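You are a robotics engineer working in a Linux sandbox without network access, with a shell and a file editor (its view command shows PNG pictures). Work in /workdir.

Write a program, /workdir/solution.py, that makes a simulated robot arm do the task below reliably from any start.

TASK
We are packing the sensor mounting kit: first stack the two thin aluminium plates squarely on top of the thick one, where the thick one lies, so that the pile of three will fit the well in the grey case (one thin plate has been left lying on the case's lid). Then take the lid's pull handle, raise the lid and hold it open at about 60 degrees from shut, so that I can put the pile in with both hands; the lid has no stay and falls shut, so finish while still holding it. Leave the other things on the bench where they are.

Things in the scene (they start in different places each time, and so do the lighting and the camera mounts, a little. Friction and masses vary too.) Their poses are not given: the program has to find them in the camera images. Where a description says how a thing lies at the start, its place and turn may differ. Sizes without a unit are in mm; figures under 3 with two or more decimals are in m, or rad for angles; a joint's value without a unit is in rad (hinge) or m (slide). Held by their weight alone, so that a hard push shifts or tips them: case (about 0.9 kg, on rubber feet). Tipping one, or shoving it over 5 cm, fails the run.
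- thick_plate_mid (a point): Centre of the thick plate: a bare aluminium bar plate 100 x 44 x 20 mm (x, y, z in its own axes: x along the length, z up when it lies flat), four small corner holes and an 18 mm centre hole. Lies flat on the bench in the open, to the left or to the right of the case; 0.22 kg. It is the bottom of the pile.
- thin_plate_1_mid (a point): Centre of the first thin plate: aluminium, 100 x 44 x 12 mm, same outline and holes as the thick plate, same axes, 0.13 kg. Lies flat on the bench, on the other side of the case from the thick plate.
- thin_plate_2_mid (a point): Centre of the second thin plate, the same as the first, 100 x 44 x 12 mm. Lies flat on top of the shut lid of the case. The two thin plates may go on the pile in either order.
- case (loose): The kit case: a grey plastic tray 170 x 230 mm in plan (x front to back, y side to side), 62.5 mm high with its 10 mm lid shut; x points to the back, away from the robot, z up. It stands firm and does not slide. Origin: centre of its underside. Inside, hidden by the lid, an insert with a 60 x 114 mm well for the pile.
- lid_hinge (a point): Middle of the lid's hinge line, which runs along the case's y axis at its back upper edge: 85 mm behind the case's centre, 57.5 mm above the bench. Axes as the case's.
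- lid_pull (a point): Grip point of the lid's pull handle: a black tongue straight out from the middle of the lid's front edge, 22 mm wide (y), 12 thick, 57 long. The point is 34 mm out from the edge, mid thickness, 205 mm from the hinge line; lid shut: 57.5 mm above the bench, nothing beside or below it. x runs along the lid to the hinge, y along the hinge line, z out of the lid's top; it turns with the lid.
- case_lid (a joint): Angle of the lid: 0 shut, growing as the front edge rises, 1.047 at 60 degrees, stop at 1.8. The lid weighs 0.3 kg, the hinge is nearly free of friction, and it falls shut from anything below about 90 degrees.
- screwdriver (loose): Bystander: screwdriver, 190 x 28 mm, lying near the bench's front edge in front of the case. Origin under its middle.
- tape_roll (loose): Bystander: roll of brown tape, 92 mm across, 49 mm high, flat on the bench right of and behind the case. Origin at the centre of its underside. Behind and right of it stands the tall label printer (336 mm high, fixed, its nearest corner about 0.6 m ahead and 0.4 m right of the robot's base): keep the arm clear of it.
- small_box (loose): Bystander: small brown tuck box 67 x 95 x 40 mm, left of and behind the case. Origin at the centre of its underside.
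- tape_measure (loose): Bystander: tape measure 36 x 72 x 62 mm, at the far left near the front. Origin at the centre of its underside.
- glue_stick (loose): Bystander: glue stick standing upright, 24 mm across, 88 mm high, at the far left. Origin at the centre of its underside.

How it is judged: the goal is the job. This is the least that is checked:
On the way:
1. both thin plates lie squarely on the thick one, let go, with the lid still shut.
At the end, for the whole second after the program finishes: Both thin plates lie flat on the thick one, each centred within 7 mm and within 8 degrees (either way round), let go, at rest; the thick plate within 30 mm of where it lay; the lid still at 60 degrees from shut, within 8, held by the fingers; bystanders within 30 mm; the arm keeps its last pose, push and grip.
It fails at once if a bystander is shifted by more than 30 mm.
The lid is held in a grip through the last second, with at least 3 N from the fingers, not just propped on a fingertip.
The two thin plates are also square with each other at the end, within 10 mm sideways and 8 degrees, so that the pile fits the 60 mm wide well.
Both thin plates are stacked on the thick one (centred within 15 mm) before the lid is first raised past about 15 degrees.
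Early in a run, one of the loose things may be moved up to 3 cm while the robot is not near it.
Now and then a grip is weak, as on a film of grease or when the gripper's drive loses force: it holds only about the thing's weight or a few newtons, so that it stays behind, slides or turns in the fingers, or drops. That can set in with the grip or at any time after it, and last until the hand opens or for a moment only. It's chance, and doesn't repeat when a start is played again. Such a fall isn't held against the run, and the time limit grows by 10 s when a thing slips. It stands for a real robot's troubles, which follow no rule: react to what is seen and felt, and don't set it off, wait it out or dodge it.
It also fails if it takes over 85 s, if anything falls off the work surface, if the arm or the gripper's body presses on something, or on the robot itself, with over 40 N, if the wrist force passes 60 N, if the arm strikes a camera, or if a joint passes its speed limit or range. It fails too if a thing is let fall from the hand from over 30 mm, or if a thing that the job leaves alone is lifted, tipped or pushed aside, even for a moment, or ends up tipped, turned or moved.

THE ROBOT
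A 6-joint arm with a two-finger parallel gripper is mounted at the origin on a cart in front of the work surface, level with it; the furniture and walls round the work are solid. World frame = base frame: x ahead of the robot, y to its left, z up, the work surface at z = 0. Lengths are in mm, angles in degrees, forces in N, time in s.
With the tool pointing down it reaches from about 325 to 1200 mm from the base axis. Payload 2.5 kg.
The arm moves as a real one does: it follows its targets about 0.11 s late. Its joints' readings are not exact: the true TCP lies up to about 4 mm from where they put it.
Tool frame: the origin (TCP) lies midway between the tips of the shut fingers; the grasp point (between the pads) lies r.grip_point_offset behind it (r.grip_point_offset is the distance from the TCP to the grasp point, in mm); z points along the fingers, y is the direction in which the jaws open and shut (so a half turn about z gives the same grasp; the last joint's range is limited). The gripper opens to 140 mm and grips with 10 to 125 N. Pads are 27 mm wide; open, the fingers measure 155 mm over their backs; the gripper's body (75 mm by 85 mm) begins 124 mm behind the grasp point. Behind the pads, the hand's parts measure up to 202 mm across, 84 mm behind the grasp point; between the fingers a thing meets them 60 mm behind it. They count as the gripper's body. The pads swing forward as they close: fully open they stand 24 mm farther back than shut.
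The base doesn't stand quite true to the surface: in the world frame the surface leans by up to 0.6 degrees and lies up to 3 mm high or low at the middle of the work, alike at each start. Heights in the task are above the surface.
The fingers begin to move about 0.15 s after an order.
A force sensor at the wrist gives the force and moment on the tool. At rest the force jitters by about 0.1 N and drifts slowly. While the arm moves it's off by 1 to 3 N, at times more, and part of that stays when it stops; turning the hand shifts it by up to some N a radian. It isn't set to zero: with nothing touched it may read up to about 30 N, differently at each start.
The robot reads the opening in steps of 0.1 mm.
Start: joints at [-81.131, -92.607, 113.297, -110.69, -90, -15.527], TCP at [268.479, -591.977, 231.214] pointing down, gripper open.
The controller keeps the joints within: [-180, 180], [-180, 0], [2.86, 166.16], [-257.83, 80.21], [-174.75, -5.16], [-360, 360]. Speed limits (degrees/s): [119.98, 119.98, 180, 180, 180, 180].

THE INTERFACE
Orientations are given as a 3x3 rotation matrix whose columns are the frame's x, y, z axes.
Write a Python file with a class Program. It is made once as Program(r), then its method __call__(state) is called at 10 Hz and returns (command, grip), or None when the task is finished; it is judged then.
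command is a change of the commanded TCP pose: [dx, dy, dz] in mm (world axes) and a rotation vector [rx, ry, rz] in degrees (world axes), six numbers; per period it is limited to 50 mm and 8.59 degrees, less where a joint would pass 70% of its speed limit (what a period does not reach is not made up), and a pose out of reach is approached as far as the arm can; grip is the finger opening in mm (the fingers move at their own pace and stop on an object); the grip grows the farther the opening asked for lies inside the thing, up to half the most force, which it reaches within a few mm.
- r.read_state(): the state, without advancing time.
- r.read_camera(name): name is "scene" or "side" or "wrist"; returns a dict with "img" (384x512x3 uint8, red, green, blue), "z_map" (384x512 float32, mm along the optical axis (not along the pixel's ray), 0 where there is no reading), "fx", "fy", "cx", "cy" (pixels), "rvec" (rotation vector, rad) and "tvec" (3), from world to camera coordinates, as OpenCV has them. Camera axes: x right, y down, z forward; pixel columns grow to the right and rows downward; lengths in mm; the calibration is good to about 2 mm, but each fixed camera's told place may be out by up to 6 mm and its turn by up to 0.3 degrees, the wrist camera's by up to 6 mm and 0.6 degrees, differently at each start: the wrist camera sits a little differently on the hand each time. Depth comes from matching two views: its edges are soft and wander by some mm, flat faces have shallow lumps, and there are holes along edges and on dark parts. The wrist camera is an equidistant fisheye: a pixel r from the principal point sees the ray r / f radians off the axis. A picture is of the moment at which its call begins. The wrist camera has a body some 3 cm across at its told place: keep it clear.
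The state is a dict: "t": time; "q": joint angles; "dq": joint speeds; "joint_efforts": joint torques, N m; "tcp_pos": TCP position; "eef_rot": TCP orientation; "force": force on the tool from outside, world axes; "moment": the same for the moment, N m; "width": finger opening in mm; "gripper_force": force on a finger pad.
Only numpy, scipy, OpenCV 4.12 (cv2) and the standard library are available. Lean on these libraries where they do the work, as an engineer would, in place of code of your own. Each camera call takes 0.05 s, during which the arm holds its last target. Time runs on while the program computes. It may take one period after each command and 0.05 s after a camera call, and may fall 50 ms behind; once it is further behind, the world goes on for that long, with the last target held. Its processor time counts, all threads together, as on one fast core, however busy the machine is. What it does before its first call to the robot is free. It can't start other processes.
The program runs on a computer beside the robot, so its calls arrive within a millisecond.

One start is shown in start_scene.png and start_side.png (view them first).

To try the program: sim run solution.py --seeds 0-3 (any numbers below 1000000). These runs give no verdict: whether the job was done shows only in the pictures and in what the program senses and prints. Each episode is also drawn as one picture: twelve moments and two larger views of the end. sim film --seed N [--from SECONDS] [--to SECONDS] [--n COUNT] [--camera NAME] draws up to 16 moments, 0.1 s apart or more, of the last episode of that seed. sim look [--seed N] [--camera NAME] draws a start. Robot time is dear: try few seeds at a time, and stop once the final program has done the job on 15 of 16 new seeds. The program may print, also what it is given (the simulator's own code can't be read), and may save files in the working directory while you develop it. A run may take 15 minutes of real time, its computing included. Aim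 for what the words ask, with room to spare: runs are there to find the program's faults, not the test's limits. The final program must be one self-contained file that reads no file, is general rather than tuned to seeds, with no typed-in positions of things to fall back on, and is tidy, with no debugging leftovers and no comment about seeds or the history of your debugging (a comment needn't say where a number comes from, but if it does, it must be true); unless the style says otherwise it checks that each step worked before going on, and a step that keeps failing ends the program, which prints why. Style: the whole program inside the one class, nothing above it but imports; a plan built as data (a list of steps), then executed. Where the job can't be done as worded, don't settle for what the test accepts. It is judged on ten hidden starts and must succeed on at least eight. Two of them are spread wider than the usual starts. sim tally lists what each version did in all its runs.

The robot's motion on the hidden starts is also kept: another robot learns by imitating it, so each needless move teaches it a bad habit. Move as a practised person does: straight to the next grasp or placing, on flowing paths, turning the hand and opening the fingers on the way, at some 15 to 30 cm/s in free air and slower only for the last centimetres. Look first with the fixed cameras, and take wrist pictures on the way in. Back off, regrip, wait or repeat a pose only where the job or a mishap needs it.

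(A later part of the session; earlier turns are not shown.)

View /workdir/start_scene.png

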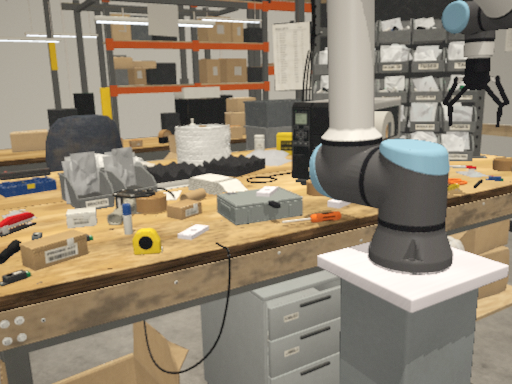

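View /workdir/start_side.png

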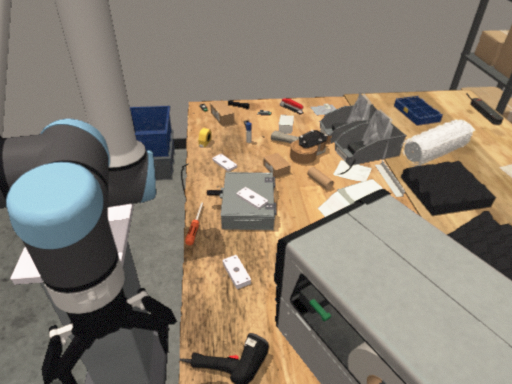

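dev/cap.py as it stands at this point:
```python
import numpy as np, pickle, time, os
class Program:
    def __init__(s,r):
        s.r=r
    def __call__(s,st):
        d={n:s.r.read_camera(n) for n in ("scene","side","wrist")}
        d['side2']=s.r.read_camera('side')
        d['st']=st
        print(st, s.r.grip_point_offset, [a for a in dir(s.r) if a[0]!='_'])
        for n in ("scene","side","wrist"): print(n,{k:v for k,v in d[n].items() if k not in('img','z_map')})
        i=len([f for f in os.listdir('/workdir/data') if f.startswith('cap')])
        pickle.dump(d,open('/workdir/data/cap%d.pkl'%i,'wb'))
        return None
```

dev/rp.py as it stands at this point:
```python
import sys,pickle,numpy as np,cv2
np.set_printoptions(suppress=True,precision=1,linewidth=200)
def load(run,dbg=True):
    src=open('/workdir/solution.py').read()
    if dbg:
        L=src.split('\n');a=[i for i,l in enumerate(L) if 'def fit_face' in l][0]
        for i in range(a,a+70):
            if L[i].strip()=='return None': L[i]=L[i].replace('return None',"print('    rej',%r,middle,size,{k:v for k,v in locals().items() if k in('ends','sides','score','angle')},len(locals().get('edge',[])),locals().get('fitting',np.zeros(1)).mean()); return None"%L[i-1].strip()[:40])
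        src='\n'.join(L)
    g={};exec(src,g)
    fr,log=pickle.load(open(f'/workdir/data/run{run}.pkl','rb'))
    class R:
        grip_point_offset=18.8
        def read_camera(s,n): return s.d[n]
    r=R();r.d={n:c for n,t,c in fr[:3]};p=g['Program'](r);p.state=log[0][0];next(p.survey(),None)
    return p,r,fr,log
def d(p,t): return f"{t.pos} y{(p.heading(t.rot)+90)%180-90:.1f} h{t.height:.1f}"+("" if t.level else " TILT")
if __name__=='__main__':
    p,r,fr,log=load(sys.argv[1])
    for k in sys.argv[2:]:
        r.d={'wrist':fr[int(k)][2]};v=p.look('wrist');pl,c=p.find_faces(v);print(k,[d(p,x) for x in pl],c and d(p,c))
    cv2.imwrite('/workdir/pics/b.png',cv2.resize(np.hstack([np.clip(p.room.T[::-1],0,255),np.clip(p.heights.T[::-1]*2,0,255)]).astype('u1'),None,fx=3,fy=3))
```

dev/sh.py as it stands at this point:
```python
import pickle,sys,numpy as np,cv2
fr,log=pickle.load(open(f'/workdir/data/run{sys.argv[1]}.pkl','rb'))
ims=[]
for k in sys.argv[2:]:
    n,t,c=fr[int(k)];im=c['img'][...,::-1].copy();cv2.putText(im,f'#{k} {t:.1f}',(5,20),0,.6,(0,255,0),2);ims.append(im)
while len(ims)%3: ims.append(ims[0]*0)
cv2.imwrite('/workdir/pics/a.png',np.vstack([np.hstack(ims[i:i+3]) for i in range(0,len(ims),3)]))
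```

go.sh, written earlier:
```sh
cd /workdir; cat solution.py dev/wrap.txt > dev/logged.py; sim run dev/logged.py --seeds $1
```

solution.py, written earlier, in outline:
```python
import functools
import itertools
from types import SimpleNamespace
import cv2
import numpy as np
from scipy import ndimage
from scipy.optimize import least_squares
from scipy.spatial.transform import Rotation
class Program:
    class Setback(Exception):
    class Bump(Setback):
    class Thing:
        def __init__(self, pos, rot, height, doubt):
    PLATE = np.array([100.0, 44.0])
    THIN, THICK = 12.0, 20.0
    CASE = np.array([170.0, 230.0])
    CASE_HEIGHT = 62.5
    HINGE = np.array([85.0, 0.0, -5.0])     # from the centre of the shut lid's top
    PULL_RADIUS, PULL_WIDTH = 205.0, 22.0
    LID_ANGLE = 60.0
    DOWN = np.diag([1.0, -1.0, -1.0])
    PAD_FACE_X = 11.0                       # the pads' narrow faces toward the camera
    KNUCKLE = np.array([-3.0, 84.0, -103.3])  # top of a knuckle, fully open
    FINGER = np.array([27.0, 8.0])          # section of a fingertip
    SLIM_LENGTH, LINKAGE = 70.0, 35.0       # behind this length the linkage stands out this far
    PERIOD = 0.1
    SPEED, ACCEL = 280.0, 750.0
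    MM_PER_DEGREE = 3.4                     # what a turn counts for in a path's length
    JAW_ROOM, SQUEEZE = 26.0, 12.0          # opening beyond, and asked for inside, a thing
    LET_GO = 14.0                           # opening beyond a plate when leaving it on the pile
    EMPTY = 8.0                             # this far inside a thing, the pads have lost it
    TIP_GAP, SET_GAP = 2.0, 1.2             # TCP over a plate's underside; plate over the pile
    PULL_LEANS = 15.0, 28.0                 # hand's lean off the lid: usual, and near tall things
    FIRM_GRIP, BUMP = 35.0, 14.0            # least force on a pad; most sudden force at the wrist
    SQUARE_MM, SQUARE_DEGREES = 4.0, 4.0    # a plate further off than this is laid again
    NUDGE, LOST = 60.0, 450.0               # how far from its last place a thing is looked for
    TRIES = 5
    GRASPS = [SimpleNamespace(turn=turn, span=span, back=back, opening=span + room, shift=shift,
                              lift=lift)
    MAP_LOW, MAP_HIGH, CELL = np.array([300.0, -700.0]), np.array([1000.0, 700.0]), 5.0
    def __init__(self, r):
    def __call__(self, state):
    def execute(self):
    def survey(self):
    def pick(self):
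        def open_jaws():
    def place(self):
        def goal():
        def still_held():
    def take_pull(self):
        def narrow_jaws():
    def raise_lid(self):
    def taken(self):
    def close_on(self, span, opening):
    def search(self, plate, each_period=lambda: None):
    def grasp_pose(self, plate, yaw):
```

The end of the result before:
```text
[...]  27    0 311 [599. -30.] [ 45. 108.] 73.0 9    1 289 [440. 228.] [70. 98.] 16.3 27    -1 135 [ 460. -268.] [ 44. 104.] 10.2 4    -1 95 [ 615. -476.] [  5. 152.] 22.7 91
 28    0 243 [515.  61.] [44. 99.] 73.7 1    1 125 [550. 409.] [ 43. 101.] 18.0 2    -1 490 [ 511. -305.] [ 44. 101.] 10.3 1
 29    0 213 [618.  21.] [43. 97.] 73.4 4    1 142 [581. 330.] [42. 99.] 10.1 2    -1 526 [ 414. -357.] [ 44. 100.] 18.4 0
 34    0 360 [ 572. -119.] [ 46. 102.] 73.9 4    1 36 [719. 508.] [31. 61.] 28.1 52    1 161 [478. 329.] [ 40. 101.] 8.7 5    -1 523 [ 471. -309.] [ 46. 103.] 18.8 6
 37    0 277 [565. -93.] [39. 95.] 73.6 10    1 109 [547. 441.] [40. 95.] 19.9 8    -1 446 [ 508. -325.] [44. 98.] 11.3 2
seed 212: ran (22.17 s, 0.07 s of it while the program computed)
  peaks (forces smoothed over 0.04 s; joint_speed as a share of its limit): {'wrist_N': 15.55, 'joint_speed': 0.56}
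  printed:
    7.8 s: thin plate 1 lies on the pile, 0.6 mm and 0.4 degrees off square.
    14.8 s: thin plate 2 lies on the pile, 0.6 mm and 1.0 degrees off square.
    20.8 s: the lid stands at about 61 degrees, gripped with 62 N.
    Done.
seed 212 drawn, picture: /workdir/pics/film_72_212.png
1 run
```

```bash
cd /workdir; (sim run solution.py --seeds 300-307; sim run solution.py --seeds 308-315) | grep -v -E "printed:|drawn" | sed 's/peaks (forces.*limit)://' ; python3 - <<'E'
import cv2,glob,numpy as np
for part,name in((range(300,308),'a'),(range(308,316),'b')):
    ims=[]
    for s in part:
        im=cv2.imread(glob.glob(f'pics/film_*_{s}.png')[0])[675:,600:][50:380,160:460];im=cv2.convertScaleAbs(cv2.resize(im,None,fx=1.6,fy=1.6,interpolation=cv2.INTER_CUBIC),alpha=1.4);cv2.putText(im,str(s),(5,25),0,.8,(0,255,0),2);ims.append(im)
    cv2.imwrite(f'pics/{name}.png',np.vstack([np.hstack(ims[:4]),np.hstack(ims[4:])]))
E
```

View /workdir/pics/a.png

View /workdir/pics/b.png

```text
seed 300: ran (19.86 s, 0.06 s of it while the program computed)
   {'wrist_N': 14.0, 'joint_speed': 0.41}
    7.3 s: thin plate 1 lies on the pile, 0.9 mm and 0.4 degrees off square.
    13.1 s: thin plate 2 lies on the pile, 1.0 mm and 0.4 degrees off square.
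    18.5 s: the lid stands at about 61 degrees, gripped with 62 N.
    Done.
seed 301: ran (21.1 s)
   {'wrist_N': 13.61, 'joint_speed': 0.56}
    7.3 s: thin plate 1 lies on the pile, 0.3 mm and 1.0 degrees off square.
    14.1 s: thin plate 2 lies on the pile, 0.5 mm and 0.2 degrees off square.
    19.8 s: the lid stands at about 61 degrees, gripped with 62 N.
    Done.
seed 302: ran (20.3 s, 0.1 s of it while the program computed)
   {'wrist_N': 14.83, 'joint_speed': 0.44}
    7.0 s: thin plate 1 lies on the pile, 0.7 mm and 0.5 degrees off square.
    13.5 s: thin plate 2 lies on the pile, 0.2 mm and 0.3 degrees off square.
    18.9 s: the lid stands at about 61 degrees, gripped with 62 N.
    Done.
seed 303: ran (22.96 s, 0.06 s of it while the program computed)
   {'wrist_N': 13.3, 'joint_speed': 0.57}
    7.8 s: thin plate 1 lies on the pile, 0.3 mm and 0.9 degrees off square.
    16.1 s: thin plate 2 lies on the pile, 0.3 mm and 0.1 degrees off square.
    21.6 s: the lid stands at about 60 degrees, gripped with 61 N.
    Done.
seed 304: ran (23.6 s, 0.05 s of it while the program computed)
   {'wrist_N': 13.93, 'joint_speed': 0.38}
    7.0 s: thin plate 1 lies on the pile, 0.5 mm and 0.4 degrees off square.
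    11.1 s: could not stack the second thin plate: the plate slipped out of the fingers
    17.1 s: thin plate 2 lies on the pile, 0.3 mm and 0.7 degrees off square.
    22.2 s: the lid stands at about 61 degrees, gripped with 62 N.
    Done.
seed 305: ran (19.12 s, 0.07 s of it while the program computed)
   {'wrist_N': 15.35, 'joint_speed': 0.49}
    7.3 s: thin plate 1 lies on the pile, 0.6 mm and 0.3 degrees off square.
    12.5 s: thin plate 2 lies on the pile, 0.6 mm and 0.6 degrees off square.
    17.8 s: the lid stands at about 61 degrees, gripped with 62 N.
    Done.
seed 306: ran (21.94 s, 0.09 s of it while the program computed)
   {'wrist_N': 16.98, 'joint_speed': 0.45}
    6.8 s: thin plate 1 lies on the pile, 0.9 mm and 0.0 degrees off square.
    14.8 s: thin plate 2 lies on the pile, 1.1 mm and 0.8 degrees off square.
    20.6 s: the lid stands at about 61 degrees, gripped with 62 N.
    Done.
seed 307: ran (21.86 s, 0.06 s of it while the program computed)
   {'wrist_N': 14.14, 'joint_speed': 0.48}
    3.2 s: could not pick up the first thin plate: it is not in sight
    8.5 s: thin plate 1 lies on the pile, 0.2 mm and 0.6 degrees off square.
    15.7 s: thin plate 2 lies on the pile, 0.4 mm and 0.1 degrees off square.
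    20.5 s: the lid stands at about 61 degrees, gripped with 61 N.
    Done.
8 run
seed 308: ran (21.16 s, 0.06 s of it while the program computed)
   {'wrist_N': 13.01, 'joint_speed': 0.59}
    7.7 s: thin plate 1 lies on the pile, 0.7 mm and 0.3 degrees off square.
    13.8 s: thin plate 2 lies on the pile, 0.4 mm and 0.2 degrees off square.
    19.8 s: the lid stands at about 61 degrees, gripped with 62 N.
    Done.
seed 309: ran (19.22 s, 0.07 s of it while the program computed)
   {'wrist_N': 15.03, 'joint_speed': 0.48}
    7.2 s: thin plate 1 lies on the pile, 0.3 mm and 0.7 degrees off square.
    12.6 s: thin plate 2 lies on the pile, 0.1 mm and 0.2 degrees off square.
    17.9 s: the lid stands at about 61 degrees, gripped with 62 N.
    Done.
seed 310: ran (19.87 s, 0.07 s of it while the program computed)
   {'wrist_N': 13.4, 'joint_speed': 0.54}
    7.3 s: thin plate 1 lies on the pile, 0.4 mm and 0.3 degrees off square.
    13.7 s: thin plate 2 lies on the pile, 0.1 mm and 0.4 degrees off square.
    18.5 s: the lid stands at about 61 degrees, gripped with 62 N.
    Done.
seed 311: ran (22.27 s, 0.07 s of it while the program computed)
   {'wrist_N': 13.09, 'joint_speed': 0.58}
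    7.6 s: thin plate 1 lies on the pile, 0.4 mm and 0.3 degrees off square.
    15.8 s: thin plate 2 lies on the pile, 0.2 mm and 0.6 degrees off square.
    20.9 s: the lid stands at about 61 degrees, gripped with 62 N.
    Done.
seed 312: ran (21.96 s, 0.06 s of it while the program computed)
   {'wrist_N': 13.03, 'joint_speed': 0.42}
    7.2 s: thin plate 1 lies on the pile, 0.2 mm and 0.4 degrees off square.
    15.1 s: thin plate 2 lies on the pile, 0.6 mm and 0.4 degrees off square.
    20.6 s: the lid stands at about 61 degrees, gripped with 62 N.
    Done.
seed 313: ran (18.57 s, 0.07 s of it while the program computed)
   {'wrist_N': 14.95, 'joint_speed': 0.37}
    7.0 s: thin plate 1 lies on the pile, 0.4 mm and 0.1 degrees off square.
    12.0 s: thin plate 2 lies on the pile, 0.4 mm and 0.4 degrees off square.
    17.2 s: the lid stands at about 61 degrees, gripped with 62 N.
    Done.
seed 314: stopped at 2.10 s: the arm or the gripper's body pressed on something with over 40 N (gripper body on label_printer_c2) (2.1 s, 0.06 s of it while the program computed)
   {'wrist_N': 37.31, 'joint_speed': 0.57}
seed 315: ran (19.86 s, 0.06 s of it while the program computed)
   {'wrist_N': 15.2, 'joint_speed': 0.6}
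    7.5 s: thin plate 1 lies on the pile, 0.1 mm and 0.3 degrees off square.
    12.7 s: thin plate 2 lies on the pile, 0.2 mm and 1.0 degrees off square.
    18.5 s: the lid stands at about 61 degrees, gripped with 62 N.
    Done.
8 run
```

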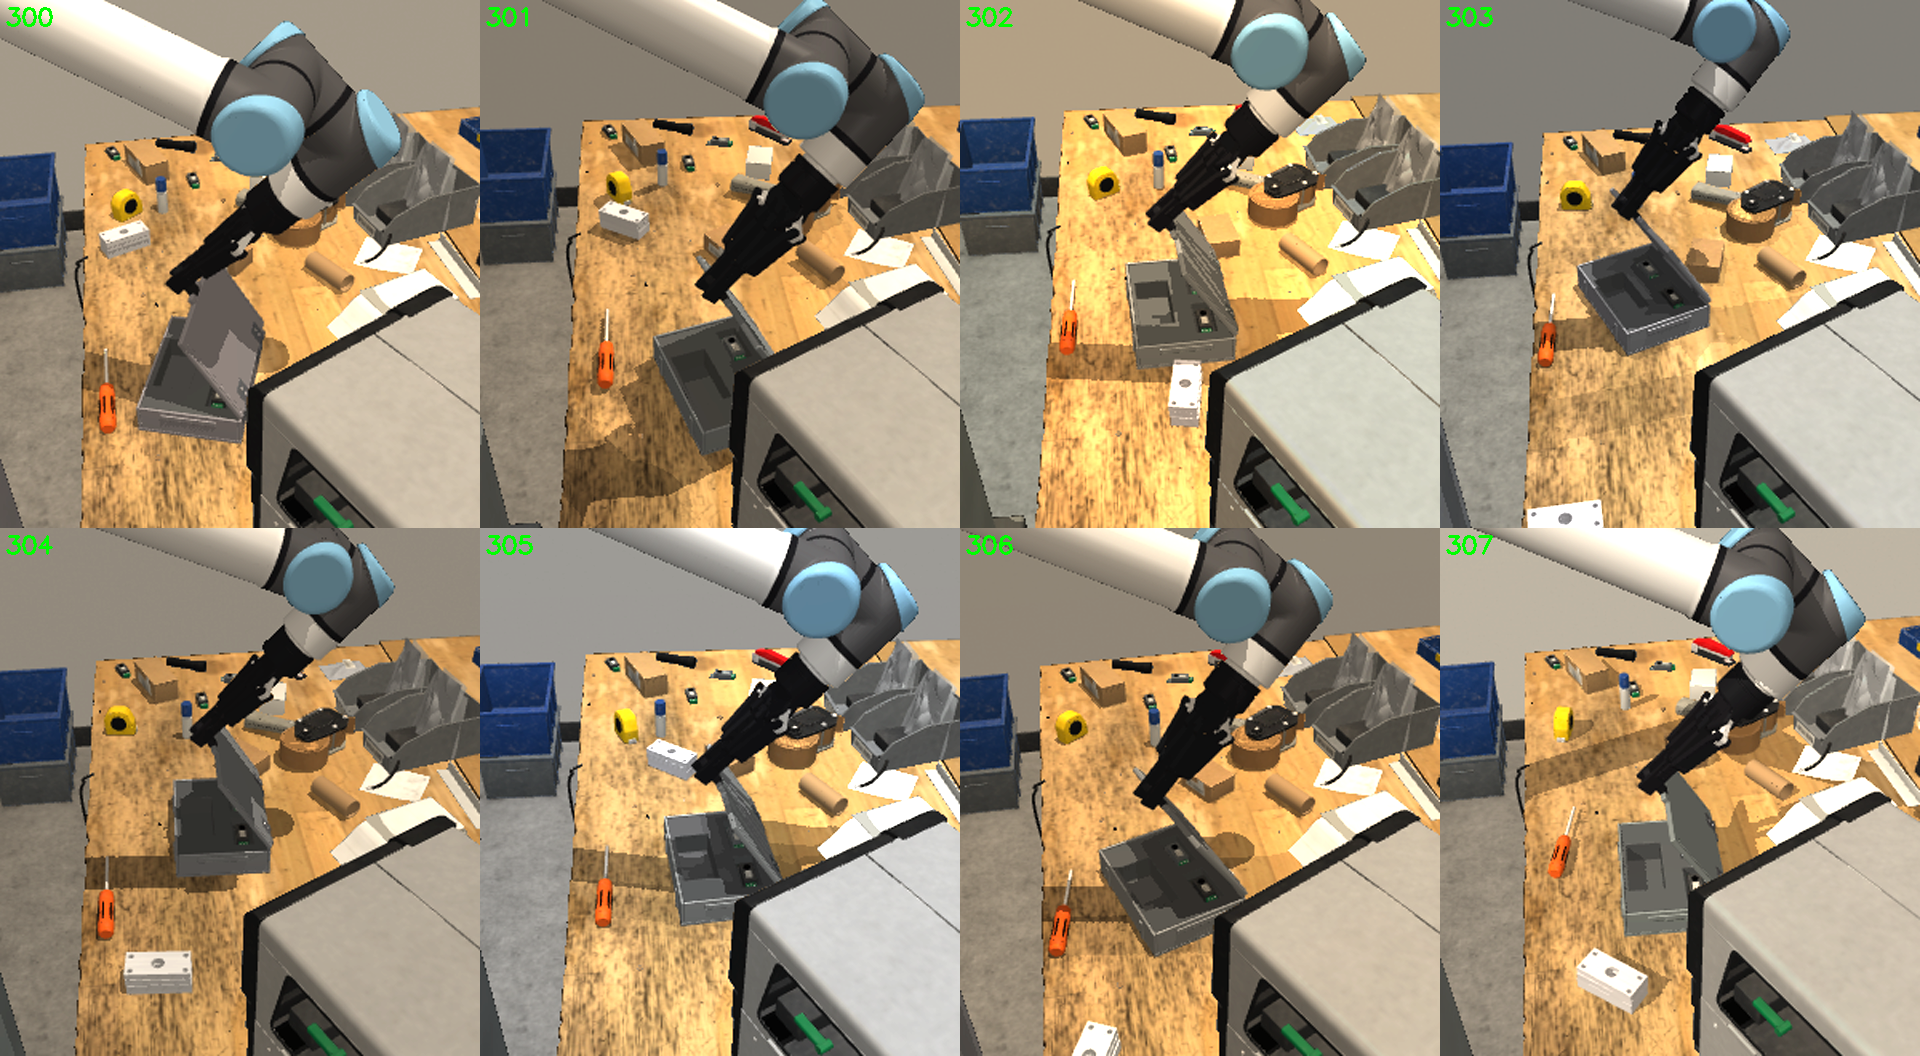

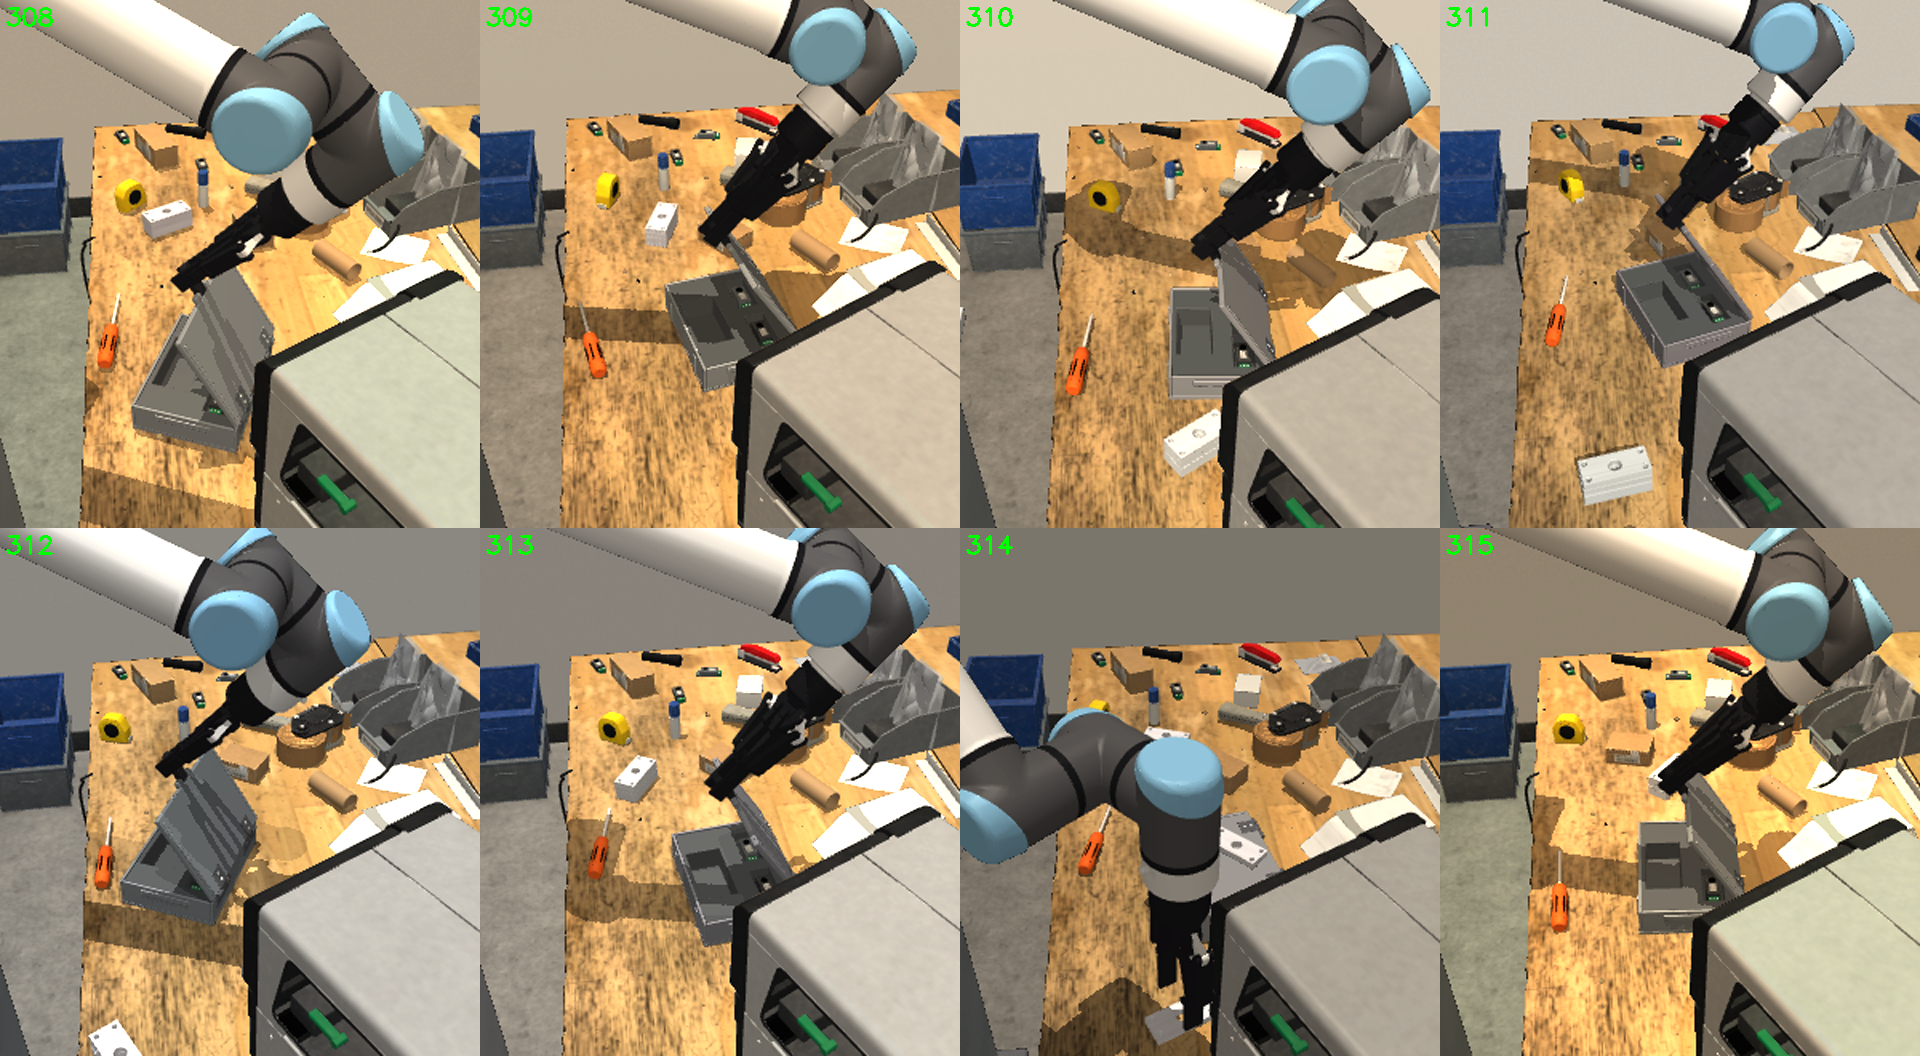

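```bash
cd /workdir; sim run dev/cap.py --seeds 314 >/dev/null; sh dev/go.sh 307 > /dev/null; head -12 data/run38.txt | cut -c1-250; python3 dev/rp.py 38 3 4 5 6 | grep -v "len(edge)"; python3 dev/sh.py 38 3 4 5; cp pics/a.png pics/c.png; cat > dev/o5.py <<'E'
import sys,pickle,numpy as np,cv2
sys.path.insert(0,'/workdir');from solution import Program
np.set_printoptions(suppress=True,precision=1,linewidth=200)
class R:
    grip_point_offset=18.8
    def read_camera(s,n): return s.d[n]
r=R();r.d=pickle.load(open('/workdir/data/cap8.pkl','rb'));p=Program(r);p.state=r.d['st'];next(p.survey())
for t in[p.case,p.thick]+p.loose: print(t.pos,p.heading(t.rot),p.lookup(p.room,t.pos),t.doubt)
y=p.choose_yaw();g=p.grasp_pose(p.loose[0],y);print(g);path=p.route(p.pose,g,False)
K=2.5;f=lambda q:(int((q[0]-330)*K),int((-200-q[1])*K))
im=np.full((900,1200,3),255,'u1')
for x in range(330,800,5):
    for yy in range(-560,-200,5):
        if p.lookup(p.room,np.array([x+2,yy+2]))==0: cv2.rectangle(im,f((x,yy)),f((x+5,yy+5)),(200,200,200),-1)
for n in('side','scene'):
    v=p.look(n);q=v.points[v.solid&(v.height>60)&(v.height<400)&(v.points[...,0]>500)]
    for a in q: cv2.circle(im,f(a),1,tuple(int(c) for c in cv2.applyColorMap(np.uint8([[a[2]*.7]]),cv2.COLORMAP_JET)[0,0]),-1)
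for q in path[::8]:
    P,Rr=p.frame(q);cv2.circle(im,f(P),3,(0,0,0),-1);cv2.circle(im,f(P+Rr@p.mount[0]),3,(255,0,255),-1)
t=p.loose[0];cv2.polylines(im,[np.array([f(t.pos+t.rot@[a,b,0]) for a,b in((50,22),(50,-22),(-50,-22),(-50,22))])],True,(0,150,0),2)
cv2.imwrite('/workdir/pics/a.png',im)
E
python3 dev/o5.py; sim film --seed 314 --from 1.4 --to 2.1 --n 8 --camera side
```

View /workdir/pics/a.png

View /workdir/pics/c.png

```text
0.00 == survey the bench
0.25 err [4.6 6.5 1.1] case [582.5 -57.5  63.8] y-4.0 h62.5 thick [ 466.9 -263.4   19.1] y-40.0 h20.0 loose ['[658.7 -58.4  75.5] y82.1 h74.5', '[554.9 328.8  16.2] y38.4 h12.0']
0.25    done pose [ 268.5 -592.   231.2  -65.6   -0.     0. ] w 140.0 f 0
0.25 == pick up the first thin plate
2.85   #3 @[639. -80. 106.]: ['[562.4 -92.4  78.2] y-66.4 h74.9'] case [585.8 -52.8  66.4] y-2.9 h63.1
3.00   #4 @[649. -69. 102.]: ['[562.6 -91.8  78.4] y-66.2 h75.0'] case [586.1 -52.8  66.5] y-2.6 h63.0
3.15   #5 @[654. -64. 100.]: ['[562.8 -91.8  78.4] y-65.8 h75.0'] case [586.1 -52.9  66.6] y-2.8 h63.1
3.15 == pick up the first thin plate
3.50   #6 @[656. -61.  98.]: ['[562.9 -91.9  78.5] y-65.8 h75.0'] case [586.1 -53.1  66.6] y-2.8 h63.1
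3.50 square False off [ 96.1 171.5] tw 25.7 h 75.0
4.05   #7 @[656. -62. 135.]: ['[562.6 -92.   78.4] y-66.0 h75.0'] case [585.6 -53.   66.5] y-2.7 h63.1
4.70   #8 @[595. -82. 113.]: ['[ 468.8 -263.4   22.9] y-39.1 h20.0', '[561.2 -91.9  78. ] y-66.2 h75.0'] case [584.5 -52.6  66. ] y-2.7 h63.0
    rej if any(abs(vote[1] - angle) == 90 and vo [ 453.3 -244.7   23.3] [98.4 42.4] {'angle': 50, 'score': np.float64(88.6)} 100 0.0
3 ['[562.4 -92.4  78.2] y-66.4 h74.9'] [585.8 -52.8  66.4] y-2.9 h63.1
    rej if any(abs(vote[1] - angle) == 90 and vo [ 450.6 -238.    23.5] [98.4 42.4] {'angle': 52, 'score': np.float64(58.60000000000001)} 64 0.0
4 ['[562.6 -91.8  78.4] y-66.2 h75.0'] [586.1 -52.8  66.5] y-2.6 h63.0
    rej if any(abs(vote[1] - angle) == 90 and vo [ 449.3 -234.9   23.5] [98.4 42.4] {'angle': 140, 'score': np.float64(47.8)} 50 0.0
5 ['[562.8 -91.8  78.4] y-65.8 h75.0'] [586.1 -52.9  66.6] y-2.8 h63.1
    rej if any(abs(vote[1] - angle) == 90 and vo [ 448.8 -232.6   23.4] [98.4 42.4] {'angle': 138, 'score': np.float64(43.400000000000006)} 42 0.0
6 ['[562.9 -91.9  78.5] y-65.8 h75.0'] [586.1 -53.1  66.6] y-2.8 h63.1
[632.5 -47.5  64.1] 12.0 261.0076627227637 60.0
[564.5 414.7  23. ] 161.08672332763672 709.9471811339207 60.0
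[ 550.7 -325.5   11.2] 24.067819595336914 63.24555320336759 60.0
[659.4 -20.9  76.3] 137.30181884765625 270.60118255469615 60.0
[ 550.7 -325.5    2.  -155.9    0.     0. ]
picture: /workdir/pics/part_0_314.png
```

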